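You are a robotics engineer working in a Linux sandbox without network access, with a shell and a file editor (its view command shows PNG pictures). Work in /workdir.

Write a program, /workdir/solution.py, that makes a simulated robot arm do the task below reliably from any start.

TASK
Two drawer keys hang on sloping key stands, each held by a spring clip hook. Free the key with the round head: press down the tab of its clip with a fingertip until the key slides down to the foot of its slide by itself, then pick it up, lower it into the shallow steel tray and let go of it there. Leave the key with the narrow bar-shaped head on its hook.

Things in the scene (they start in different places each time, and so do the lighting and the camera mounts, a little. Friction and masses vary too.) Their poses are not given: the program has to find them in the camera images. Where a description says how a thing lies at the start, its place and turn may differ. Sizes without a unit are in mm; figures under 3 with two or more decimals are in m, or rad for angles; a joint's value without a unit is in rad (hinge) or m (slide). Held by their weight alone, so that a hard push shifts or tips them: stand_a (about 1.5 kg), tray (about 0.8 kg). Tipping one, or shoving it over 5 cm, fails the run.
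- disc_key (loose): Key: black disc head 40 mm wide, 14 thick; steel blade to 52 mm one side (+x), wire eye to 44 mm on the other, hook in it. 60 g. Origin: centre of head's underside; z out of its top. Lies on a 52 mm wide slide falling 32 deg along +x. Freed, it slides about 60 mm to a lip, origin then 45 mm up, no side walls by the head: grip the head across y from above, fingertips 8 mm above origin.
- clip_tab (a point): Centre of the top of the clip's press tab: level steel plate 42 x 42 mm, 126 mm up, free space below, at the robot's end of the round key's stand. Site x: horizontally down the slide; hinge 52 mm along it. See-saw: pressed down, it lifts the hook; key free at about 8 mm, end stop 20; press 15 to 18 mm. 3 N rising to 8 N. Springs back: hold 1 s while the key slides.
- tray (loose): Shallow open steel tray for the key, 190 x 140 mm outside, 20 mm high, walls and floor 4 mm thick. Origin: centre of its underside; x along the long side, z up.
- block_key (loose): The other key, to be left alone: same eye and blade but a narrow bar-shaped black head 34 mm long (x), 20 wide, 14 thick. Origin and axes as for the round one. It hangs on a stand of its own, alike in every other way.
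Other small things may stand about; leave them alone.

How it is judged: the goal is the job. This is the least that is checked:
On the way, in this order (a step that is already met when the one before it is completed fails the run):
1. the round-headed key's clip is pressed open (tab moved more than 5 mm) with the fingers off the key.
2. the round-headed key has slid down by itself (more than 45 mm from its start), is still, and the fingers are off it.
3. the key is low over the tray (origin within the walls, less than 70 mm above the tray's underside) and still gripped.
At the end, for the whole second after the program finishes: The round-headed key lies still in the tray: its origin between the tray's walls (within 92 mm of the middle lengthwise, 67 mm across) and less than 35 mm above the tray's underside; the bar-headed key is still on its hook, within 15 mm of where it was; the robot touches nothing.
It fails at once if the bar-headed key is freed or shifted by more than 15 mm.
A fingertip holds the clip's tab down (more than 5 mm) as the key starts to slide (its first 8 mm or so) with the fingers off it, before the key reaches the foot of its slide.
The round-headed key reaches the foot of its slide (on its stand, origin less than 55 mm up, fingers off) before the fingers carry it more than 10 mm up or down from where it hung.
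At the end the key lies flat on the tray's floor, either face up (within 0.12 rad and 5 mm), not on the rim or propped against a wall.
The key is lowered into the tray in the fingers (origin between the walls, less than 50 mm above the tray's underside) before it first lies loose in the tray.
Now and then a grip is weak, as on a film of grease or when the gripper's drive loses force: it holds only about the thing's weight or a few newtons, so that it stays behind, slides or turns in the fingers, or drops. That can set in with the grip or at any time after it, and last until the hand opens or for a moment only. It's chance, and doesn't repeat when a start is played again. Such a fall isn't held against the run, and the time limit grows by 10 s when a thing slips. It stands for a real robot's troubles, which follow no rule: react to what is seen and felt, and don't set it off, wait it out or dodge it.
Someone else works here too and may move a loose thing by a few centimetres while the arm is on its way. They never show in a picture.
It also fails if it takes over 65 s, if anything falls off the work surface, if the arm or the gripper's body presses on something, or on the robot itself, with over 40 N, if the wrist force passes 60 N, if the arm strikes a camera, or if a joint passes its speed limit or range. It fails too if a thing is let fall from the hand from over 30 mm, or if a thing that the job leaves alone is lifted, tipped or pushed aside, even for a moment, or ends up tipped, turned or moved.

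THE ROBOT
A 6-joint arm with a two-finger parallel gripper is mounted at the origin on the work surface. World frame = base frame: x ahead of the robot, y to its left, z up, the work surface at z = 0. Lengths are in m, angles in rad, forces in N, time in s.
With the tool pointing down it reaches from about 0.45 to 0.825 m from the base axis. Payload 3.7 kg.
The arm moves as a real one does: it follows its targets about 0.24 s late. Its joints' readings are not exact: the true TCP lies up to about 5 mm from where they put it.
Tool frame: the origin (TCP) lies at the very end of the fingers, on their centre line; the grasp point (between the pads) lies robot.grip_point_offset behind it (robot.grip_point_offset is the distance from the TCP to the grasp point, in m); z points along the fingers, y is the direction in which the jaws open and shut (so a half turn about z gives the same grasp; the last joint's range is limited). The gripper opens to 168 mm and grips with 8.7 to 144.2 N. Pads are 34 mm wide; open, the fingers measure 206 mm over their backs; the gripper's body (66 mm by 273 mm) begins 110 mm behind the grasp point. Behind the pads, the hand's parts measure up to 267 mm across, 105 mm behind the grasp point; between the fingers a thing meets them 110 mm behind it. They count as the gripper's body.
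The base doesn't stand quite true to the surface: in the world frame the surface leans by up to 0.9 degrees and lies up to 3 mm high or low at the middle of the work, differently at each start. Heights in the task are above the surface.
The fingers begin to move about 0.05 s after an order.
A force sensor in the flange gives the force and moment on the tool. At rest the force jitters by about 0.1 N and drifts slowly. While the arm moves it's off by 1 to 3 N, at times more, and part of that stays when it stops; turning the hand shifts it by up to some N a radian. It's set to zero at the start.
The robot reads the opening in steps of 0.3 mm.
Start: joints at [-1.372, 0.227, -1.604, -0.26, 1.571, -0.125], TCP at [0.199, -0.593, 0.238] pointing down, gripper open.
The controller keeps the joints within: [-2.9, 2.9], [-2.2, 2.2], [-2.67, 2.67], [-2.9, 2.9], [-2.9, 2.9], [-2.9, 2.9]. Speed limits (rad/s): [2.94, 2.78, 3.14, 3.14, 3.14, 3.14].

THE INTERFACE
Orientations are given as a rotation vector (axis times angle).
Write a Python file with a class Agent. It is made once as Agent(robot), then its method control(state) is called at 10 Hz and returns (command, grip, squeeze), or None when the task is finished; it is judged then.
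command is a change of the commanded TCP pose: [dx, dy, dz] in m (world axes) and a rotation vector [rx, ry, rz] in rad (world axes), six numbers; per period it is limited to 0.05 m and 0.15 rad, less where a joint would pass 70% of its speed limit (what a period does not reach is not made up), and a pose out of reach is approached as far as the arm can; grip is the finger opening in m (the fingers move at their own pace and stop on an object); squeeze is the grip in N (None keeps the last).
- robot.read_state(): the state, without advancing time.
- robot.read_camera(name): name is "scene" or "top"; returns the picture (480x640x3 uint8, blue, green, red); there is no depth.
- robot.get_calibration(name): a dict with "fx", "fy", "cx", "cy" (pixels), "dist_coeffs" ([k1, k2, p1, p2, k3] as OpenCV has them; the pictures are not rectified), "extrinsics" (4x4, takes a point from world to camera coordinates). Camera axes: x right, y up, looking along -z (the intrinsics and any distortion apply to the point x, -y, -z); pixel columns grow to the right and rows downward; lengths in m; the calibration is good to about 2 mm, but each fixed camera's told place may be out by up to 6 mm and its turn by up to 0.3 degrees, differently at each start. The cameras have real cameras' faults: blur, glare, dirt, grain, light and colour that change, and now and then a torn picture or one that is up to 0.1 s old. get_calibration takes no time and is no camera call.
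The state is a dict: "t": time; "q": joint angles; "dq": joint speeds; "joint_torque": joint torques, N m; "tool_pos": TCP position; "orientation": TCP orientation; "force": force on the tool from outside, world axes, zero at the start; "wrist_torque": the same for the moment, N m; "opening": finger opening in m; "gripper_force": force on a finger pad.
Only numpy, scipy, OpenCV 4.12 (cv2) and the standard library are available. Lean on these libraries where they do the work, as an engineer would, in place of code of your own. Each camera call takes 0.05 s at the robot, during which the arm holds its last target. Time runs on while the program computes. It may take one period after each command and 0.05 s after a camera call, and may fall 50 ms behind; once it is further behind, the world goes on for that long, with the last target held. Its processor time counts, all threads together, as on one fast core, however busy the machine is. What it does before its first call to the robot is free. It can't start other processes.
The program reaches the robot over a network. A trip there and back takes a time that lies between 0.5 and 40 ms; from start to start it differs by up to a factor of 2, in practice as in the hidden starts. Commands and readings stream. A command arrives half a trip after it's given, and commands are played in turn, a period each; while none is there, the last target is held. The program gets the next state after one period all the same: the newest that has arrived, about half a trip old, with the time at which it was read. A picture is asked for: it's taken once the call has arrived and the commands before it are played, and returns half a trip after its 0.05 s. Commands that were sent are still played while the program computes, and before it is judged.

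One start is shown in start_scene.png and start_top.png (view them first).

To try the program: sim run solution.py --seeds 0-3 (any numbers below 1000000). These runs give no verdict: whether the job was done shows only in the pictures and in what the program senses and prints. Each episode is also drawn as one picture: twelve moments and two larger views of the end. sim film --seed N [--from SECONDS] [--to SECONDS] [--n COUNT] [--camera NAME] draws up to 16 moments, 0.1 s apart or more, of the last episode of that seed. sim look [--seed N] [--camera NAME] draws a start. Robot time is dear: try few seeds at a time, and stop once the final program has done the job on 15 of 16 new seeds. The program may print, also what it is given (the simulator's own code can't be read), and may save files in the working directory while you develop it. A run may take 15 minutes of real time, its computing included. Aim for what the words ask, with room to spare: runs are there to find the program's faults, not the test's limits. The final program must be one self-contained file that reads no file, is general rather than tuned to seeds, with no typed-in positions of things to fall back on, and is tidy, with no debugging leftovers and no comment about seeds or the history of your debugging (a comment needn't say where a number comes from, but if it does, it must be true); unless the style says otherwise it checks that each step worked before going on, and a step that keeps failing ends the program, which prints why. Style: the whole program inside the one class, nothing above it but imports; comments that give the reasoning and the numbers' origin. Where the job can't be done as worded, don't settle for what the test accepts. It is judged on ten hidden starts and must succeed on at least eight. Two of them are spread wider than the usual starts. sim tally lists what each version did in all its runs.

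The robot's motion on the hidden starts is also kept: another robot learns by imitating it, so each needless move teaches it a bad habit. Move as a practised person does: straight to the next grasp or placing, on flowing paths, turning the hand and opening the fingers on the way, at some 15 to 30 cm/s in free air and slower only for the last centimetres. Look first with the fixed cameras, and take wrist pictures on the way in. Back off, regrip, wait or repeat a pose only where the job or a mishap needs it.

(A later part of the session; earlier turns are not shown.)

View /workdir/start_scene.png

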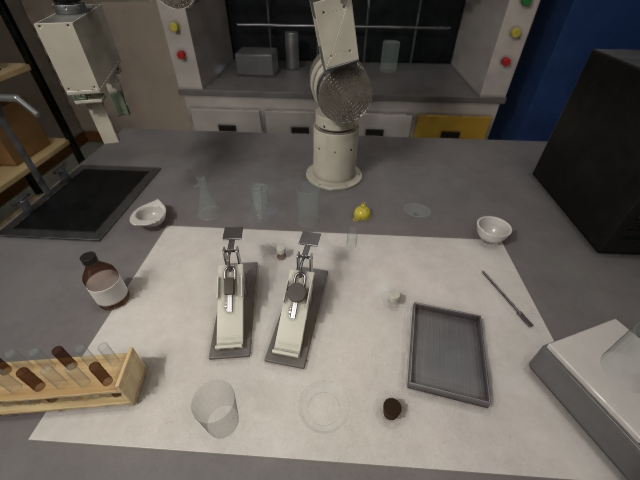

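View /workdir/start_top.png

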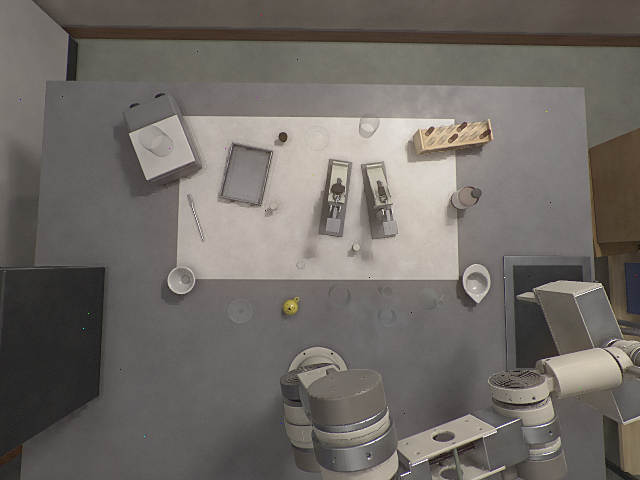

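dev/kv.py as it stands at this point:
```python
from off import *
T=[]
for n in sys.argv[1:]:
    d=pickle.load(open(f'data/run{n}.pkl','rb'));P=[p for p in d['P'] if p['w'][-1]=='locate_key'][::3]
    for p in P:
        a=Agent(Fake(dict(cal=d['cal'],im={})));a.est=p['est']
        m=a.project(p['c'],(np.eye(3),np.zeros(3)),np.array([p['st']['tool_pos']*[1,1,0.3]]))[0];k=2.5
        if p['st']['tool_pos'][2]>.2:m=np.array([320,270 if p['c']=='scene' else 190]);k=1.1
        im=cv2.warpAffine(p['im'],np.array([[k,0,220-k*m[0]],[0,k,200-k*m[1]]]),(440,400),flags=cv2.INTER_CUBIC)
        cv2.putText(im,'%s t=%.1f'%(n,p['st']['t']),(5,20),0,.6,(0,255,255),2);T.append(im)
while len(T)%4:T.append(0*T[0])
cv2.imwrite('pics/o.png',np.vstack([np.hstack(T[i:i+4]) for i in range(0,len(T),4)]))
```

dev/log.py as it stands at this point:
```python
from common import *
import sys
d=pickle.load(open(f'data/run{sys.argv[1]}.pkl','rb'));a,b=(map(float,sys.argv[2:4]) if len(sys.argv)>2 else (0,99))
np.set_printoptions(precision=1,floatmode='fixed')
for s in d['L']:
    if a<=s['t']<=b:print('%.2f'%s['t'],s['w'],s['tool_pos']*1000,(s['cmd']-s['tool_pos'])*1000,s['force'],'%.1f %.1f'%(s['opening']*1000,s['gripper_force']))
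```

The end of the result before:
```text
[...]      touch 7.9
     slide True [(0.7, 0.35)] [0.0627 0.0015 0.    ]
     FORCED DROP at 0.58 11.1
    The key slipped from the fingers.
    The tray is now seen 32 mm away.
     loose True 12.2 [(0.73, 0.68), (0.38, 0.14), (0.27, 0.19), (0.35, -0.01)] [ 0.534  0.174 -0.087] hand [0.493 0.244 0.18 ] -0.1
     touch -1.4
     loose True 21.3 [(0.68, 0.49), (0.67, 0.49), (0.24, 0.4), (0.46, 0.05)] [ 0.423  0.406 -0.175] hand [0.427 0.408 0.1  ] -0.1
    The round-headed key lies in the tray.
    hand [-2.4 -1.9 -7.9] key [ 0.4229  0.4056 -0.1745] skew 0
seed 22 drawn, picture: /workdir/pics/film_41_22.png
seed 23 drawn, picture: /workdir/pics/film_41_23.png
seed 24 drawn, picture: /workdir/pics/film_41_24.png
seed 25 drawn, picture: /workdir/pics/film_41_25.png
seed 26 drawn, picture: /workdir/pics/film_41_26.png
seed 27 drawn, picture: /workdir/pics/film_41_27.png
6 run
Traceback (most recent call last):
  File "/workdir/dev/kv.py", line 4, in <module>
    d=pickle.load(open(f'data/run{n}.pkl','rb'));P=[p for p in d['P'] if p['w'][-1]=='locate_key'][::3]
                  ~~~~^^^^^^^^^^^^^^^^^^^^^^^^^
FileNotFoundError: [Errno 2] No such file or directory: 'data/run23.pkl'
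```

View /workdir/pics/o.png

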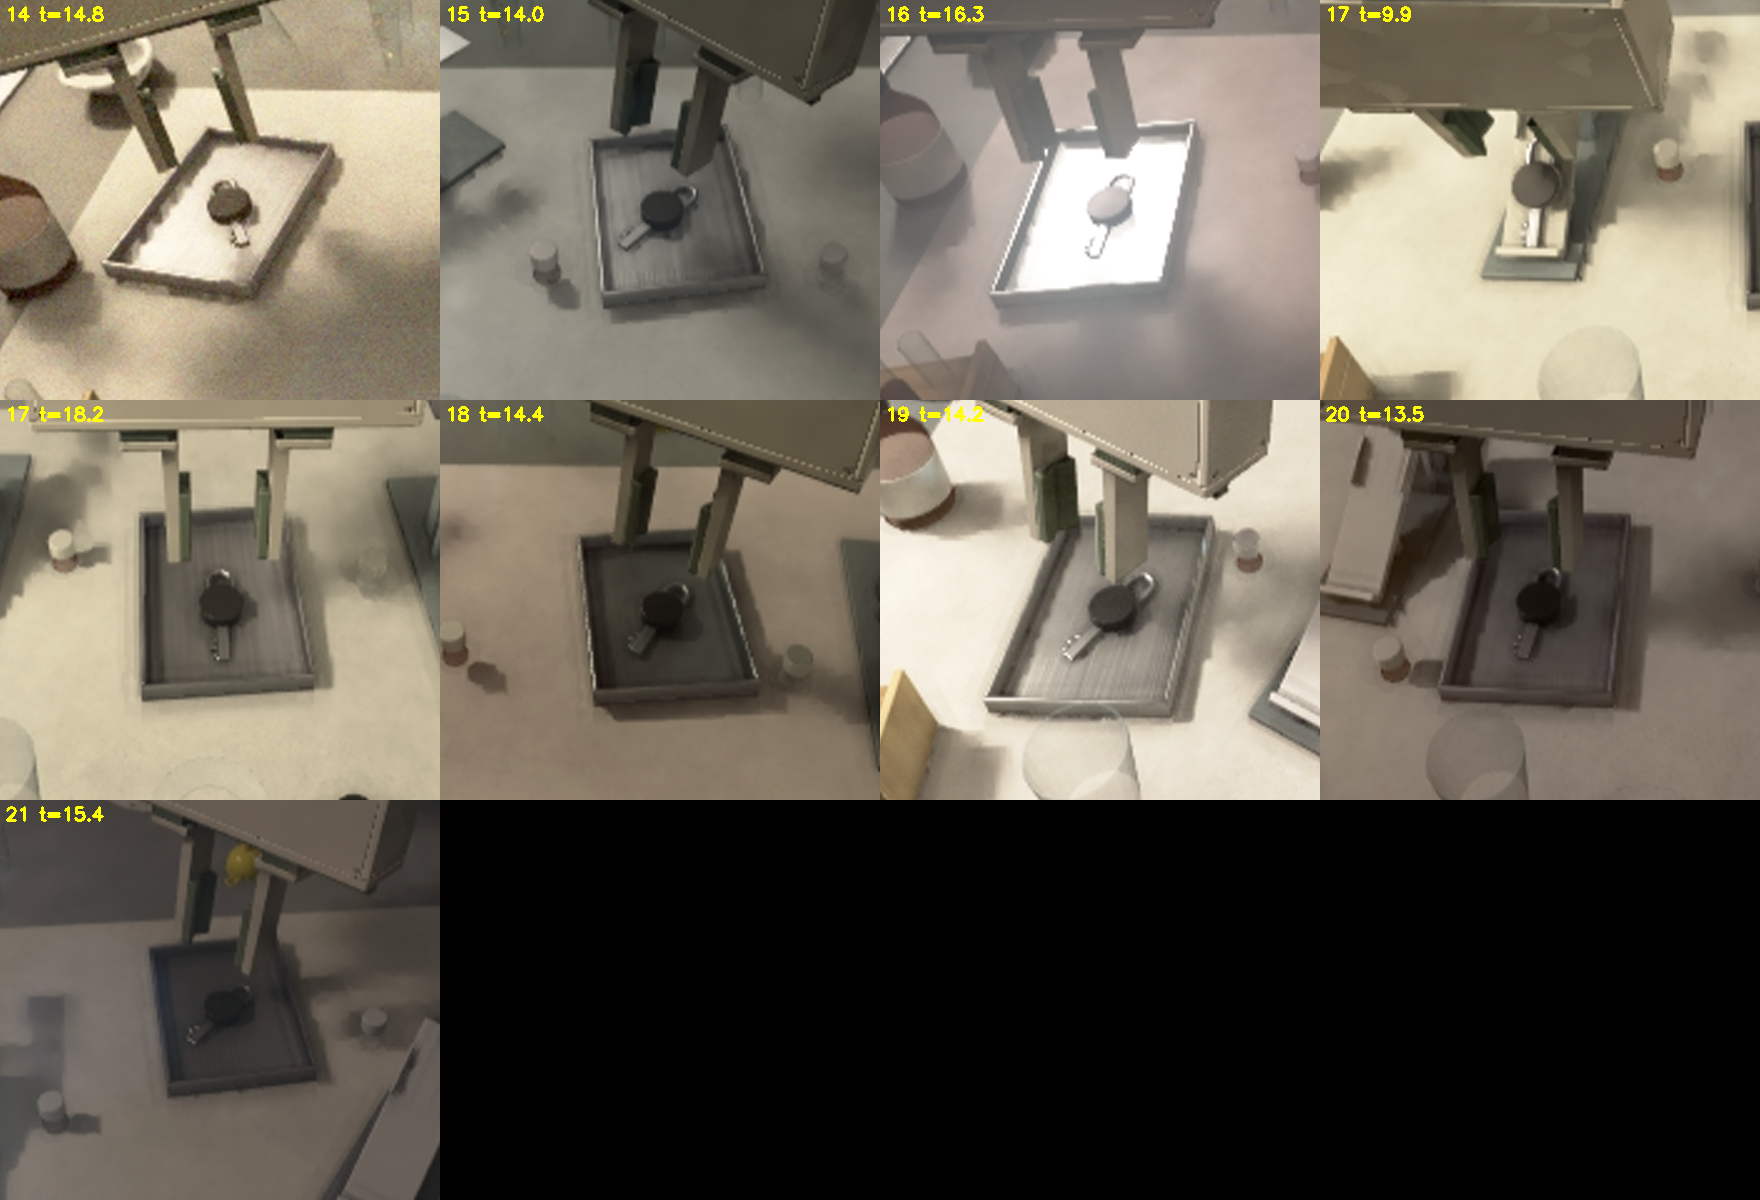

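```bash
cd /workdir; python3 dev/kv.py 22 24 25; sim film --seed 23 --from 16.9 --to 18.4 --n 6; python3 dev/log.py 24 22.5 26.6 | cut -c1-120;python3 dev/log.py 24 52 53.6 | cut -c1-120; python3 -c "
import pickle;print(pickle.load(open('data/run24.pkl','rb'))['est'])"
```

View /workdir/pics/o.png

View /workdir/pics/film_41_23.png

```text
picture: /workdir/pics/part_0_23.png
22.56 pick/travel [468.8 -73.8 100.0] [ 1.0  0.1 -2.7] [-0.2 -0.4 -0.1] 0.6 0.0
22.93 pick/travel [469.1 -73.9 100.8] [  2.5  -0.6 -11.4] [-0.2 -0.5 -0.4] 2.1 0.0
23.02 pick/travel [469.5 -74.1 100.8] [  5.3  -1.8 -24.8] [-0.9 -0.1 -0.3] 14.9 0.0
23.12 pick/travel [471.7 -74.8  99.7] [  6.9  -2.6 -41.4] [ 0.0 -0.4  1.6] 30.1 0.0
23.23 pick/travel [473.8 -75.5  93.2] [  7.1  -2.9 -49.7] [-0.2 -0.2  1.6] 45.6 0.0
23.32 pick/travel [476.4 -76.4  81.7] [  5.1  -2.3 -47.5] [-1.2 -1.3  1.3] 60.2 0.0
23.43 pick/travel [478.8 -77.3  66.7] [  2.7  -1.4 -36.5] [ 0.2 -1.5  0.2] 63.5 0.0
23.52 pick/travel [479.8 -77.8  51.6] [  1.7  -0.8 -22.5] [-0.7 -0.5 -1.2] 63.8 0.0
23.62 pick/travel [479.9 -78.0  40.1] [  1.6  -0.6 -12.2] [ 0.4 -2.1 -0.9] 64.1 0.0
23.73 pick/travel [480.2 -78.2  33.7] [ 1.3 -0.4 -7.0] [ 0.6 -0.5 -0.9] 64.1 0.0
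23.82 pick/travel [481.2 -78.7  31.7] [ 0.3  0.1 -6.1] [-0.1 -0.5  0.1] 64.1 0.0
23.93 pick/travel [482.1 -79.2  31.0] [-0.7  0.5 -6.5] [-0.1 -0.6  0.4] 64.1 0.0
24.02 pick/travel [482.3 -79.3  29.7] [-0.8  0.7 -6.4] [ 0.1 -0.7 -0.2] 64.1 0.0
24.12 pick/travel [482.1 -79.3  28.0] [-0.6  0.7 -5.8] [-0.6 -0.8 -0.1] 64.1 0.0
24.23 pick/travel [481.8 -79.3  26.4] [-0.3  0.6 -5.4] [-0.3 -0.9 -0.2] 64.1 0.0
24.32 pick/travel [481.7 -79.3  25.0] [-0.2  0.6 -5.2] [-0.2 -1.3  0.0] 64.1 0.0
24.43 pick/travel [481.7 -79.2  23.7] [-0.2  0.6 -5.1] [-0.5 -0.7  0.3] 64.1 0.0
24.52 pick/travel [481.6 -79.2  22.5] [-0.1  0.6 -5.0] [ 0.0 -0.9  0.3] 64.1 0.0
24.62 pick/travel [481.6 -79.2  21.3] [-0.1  0.6 -5.0] [ 0.3 -0.6  0.4] 64.1 0.0
24.73 pick/ease_off [481.8 -79.2  20.2] [-0.3  0.6  1.0] [-4.9 -0.7  6.2] 63.8 2.8
24.82 pick/hold [481.7 -79.1  19.0] [-0.2  0.5  2.2] [-5.5 -0.6  7.9] 63.8 4.0
24.93 pick/hold [481.8 -79.1  19.0] [-0.3  0.4  2.2] [-5.4 -1.2  8.5] 63.8 4.2
25.02 pick/close_fingers/hold [481.5 -79.0  20.0] [-0.0  0.4  1.2] [ 3.5 -2.7  3.7] 64.1 1.7
25.12 pick/close_fingers/hold [481.3 -78.9  21.0] [0.2 0.3 0.3] [ 0.4 -1.1  0.4] 62.3 0.0
25.23 pick/close_fingers/hold [481.0 -78.9  21.3] [ 0.5  0.2 -0.1] [-0.1 -0.7 -0.0] 49.6 0.0
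25.32 pick/close_fingers/hold [480.9 -78.8  21.4] [ 0.6  0.2 -0.2] [ 0.3 -1.2 -0.2] 34.4 0.0
25.43 pick/close_fingers/hold [481.1 -78.9  21.6] [ 0.4  0.2 -0.4] [-0.0 -1.4 -0.2] 18.8 0.0
25.52 pick/close_fingers/hold [481.3 -79.0  21.8] [ 0.2  0.3 -0.6] [ 0.1 -1.2  0.1] 4.3 0.0
25.62 pick/close_fingers/hold [481.4 -79.1  22.0] [ 0.1  0.4 -0.7] [-0.1 -1.1 -0.2] 0.6 0.0
25.73 pick/hold [481.5 -79.1  22.0] [ 0.0  0.5 -0.8] [-0.0 -0.9  0.1] 0.6 0.0
25.82 pick/hold [481.5 -79.1  22.1] [-0.0  0.5 -0.8] [-0.3 -0.9  0.3] 2.1 0.0
25.93 pick/hold [481.5 -79.2  22.1] [-0.0  0.5 -0.9] [-0.0 -0.7  0.5] 14.9 0.0
26.02 locate_key/travel [481.6 -79.2  22.1] [-0.1  0.5  1.6] [-0.1 -0.7  0.5] 30.1 0.0
26.12 locate_key/travel [481.6 -79.2  22.1] [-0.1  0.5  9.0] [-0.2 -0.9  0.5] 45.6 0.0
26.23 locate_key/travel [481.3 -79.1  22.4] [ 0.2  0.4 21.0] [-0.4 -1.0 -0.2] 60.2 0.0
26.32 locate_key/travel [480.7 -78.9  24.3] [ 0.8  0.3 36.3] [-0.2 -1.3 -0.8] 63.5 0.0
26.43 locate_key/travel [480.5 -78.8  30.3] [ 1.0  0.2 47.6] [ 0.2 -1.0 -1.4] 63.8 0.0
26.52 locate_key/travel [480.9 -79.0  40.9] [ 0.6  0.3 49.3] [-0.8 -0.3 -1.5] 64.1 0.0
52.06 pick/hold [411.0 -66.5  15.1] [-0.2  0.6  2.2] [-6.1  0.8  9.8] 64.1 4.5
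52.16 pick/hold [410.7 -66.3  14.7] [0.0 0.5 2.5] [-0.4 -0.7  7.7] 64.1 4.0
52.26 pick/close_fingers/hold [410.8 -66.4  16.2] [-0.0  0.6  1.0] [ 3.6 -2.2  6.4] 64.1 2.8
52.36 pick/close_fingers/hold [410.9 -66.3  17.5] [-0.2  0.4 -0.2] [1.0 0.2 2.3] 62.3 1.1
52.46 pick/close_fingers/hold [410.5 -65.9  17.5] [ 0.2  0.1 -0.2] [0.5 0.3 1.9] 49.6 1.0
52.56 pick/close_fingers/hold [410.1 -65.8  17.3] [ 0.7 -0.0 -0.0] [ 0.1 -0.9 -0.0] 34.4 0.0
52.66 pick/close_fingers/hold [410.2 -65.9  17.4] [ 0.6  0.1 -0.2] [ 0.5 -1.0 -0.2] 18.8 0.0
52.76 pick/close_fingers/hold [410.5 -66.1  17.8] [ 0.3  0.3 -0.5] [ 0.1 -1.3  0.2] 4.3 0.0
52.86 pick/close_fingers/hold [410.6 -66.2  18.0] [ 0.1  0.4 -0.7] [-0.2 -1.3  0.1] 0.6 0.0
52.96 pick/hold [410.7 -66.3  18.0] [ 0.0  0.4 -0.8] [-0.2 -1.0  0.1] 0.6 0.0
53.06 pick/hold [410.8 -66.3  18.1] [-0.0  0.4 -0.8] [-0.2 -1.2  0.0] 2.1 0.0
53.16 pick/hold [410.8 -66.3  18.1] [-0.0  0.5 -0.9] [-0.1 -1.2  0.1] 14.9 0.0
53.26 locate_key/travel [410.8 -66.3  18.1] [-0.1  0.5  1.7] [-0.3 -1.3 -0.1] 30.1 0.0
53.36 locate_key/travel [410.8 -66.3  18.1] [-0.1  0.5  9.5] [ 0.1 -1.4  0.0] 45.6 0.0
53.46 locate_key/travel [408.6 -70.7  18.2] [ 2.1  4.9 22.3] [-16.8 -30.3   2.1] 59.9 16.0
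53.56 locate_key/travel [407.3 -72.2  20.0] [ 3.4  6.3 38.6] [-11.1 -30.7  -3.9] 63.2 16.1
{'scene': array([ 0.00083122, -0.00115938, -0.00023829, -0.00052833, -0.00062801,
        0.0001084 ]), 'top': array([-8.23595500e-04,  1.17195751e-03, -7.30062900e-04,  2.68889011e-03,
        6.20870172e-05,  4.24361264e-04]), 'surface': array([-0.00043038,  0.00764532,  0.01269378]), 'hand': array([-0.0067983 ,  0.00417498]), 'stand': array([ 0.36925955, -0.15601649, -0.17541699]), 'other': array([ 0.47388597,  0.01716841, -0.25768835]), 'tray': array([ 0.60048957,  0.185637  , -0.03690824]), 'key': array([ 0.400769  , -0.06001403, -0.34906585])}
```

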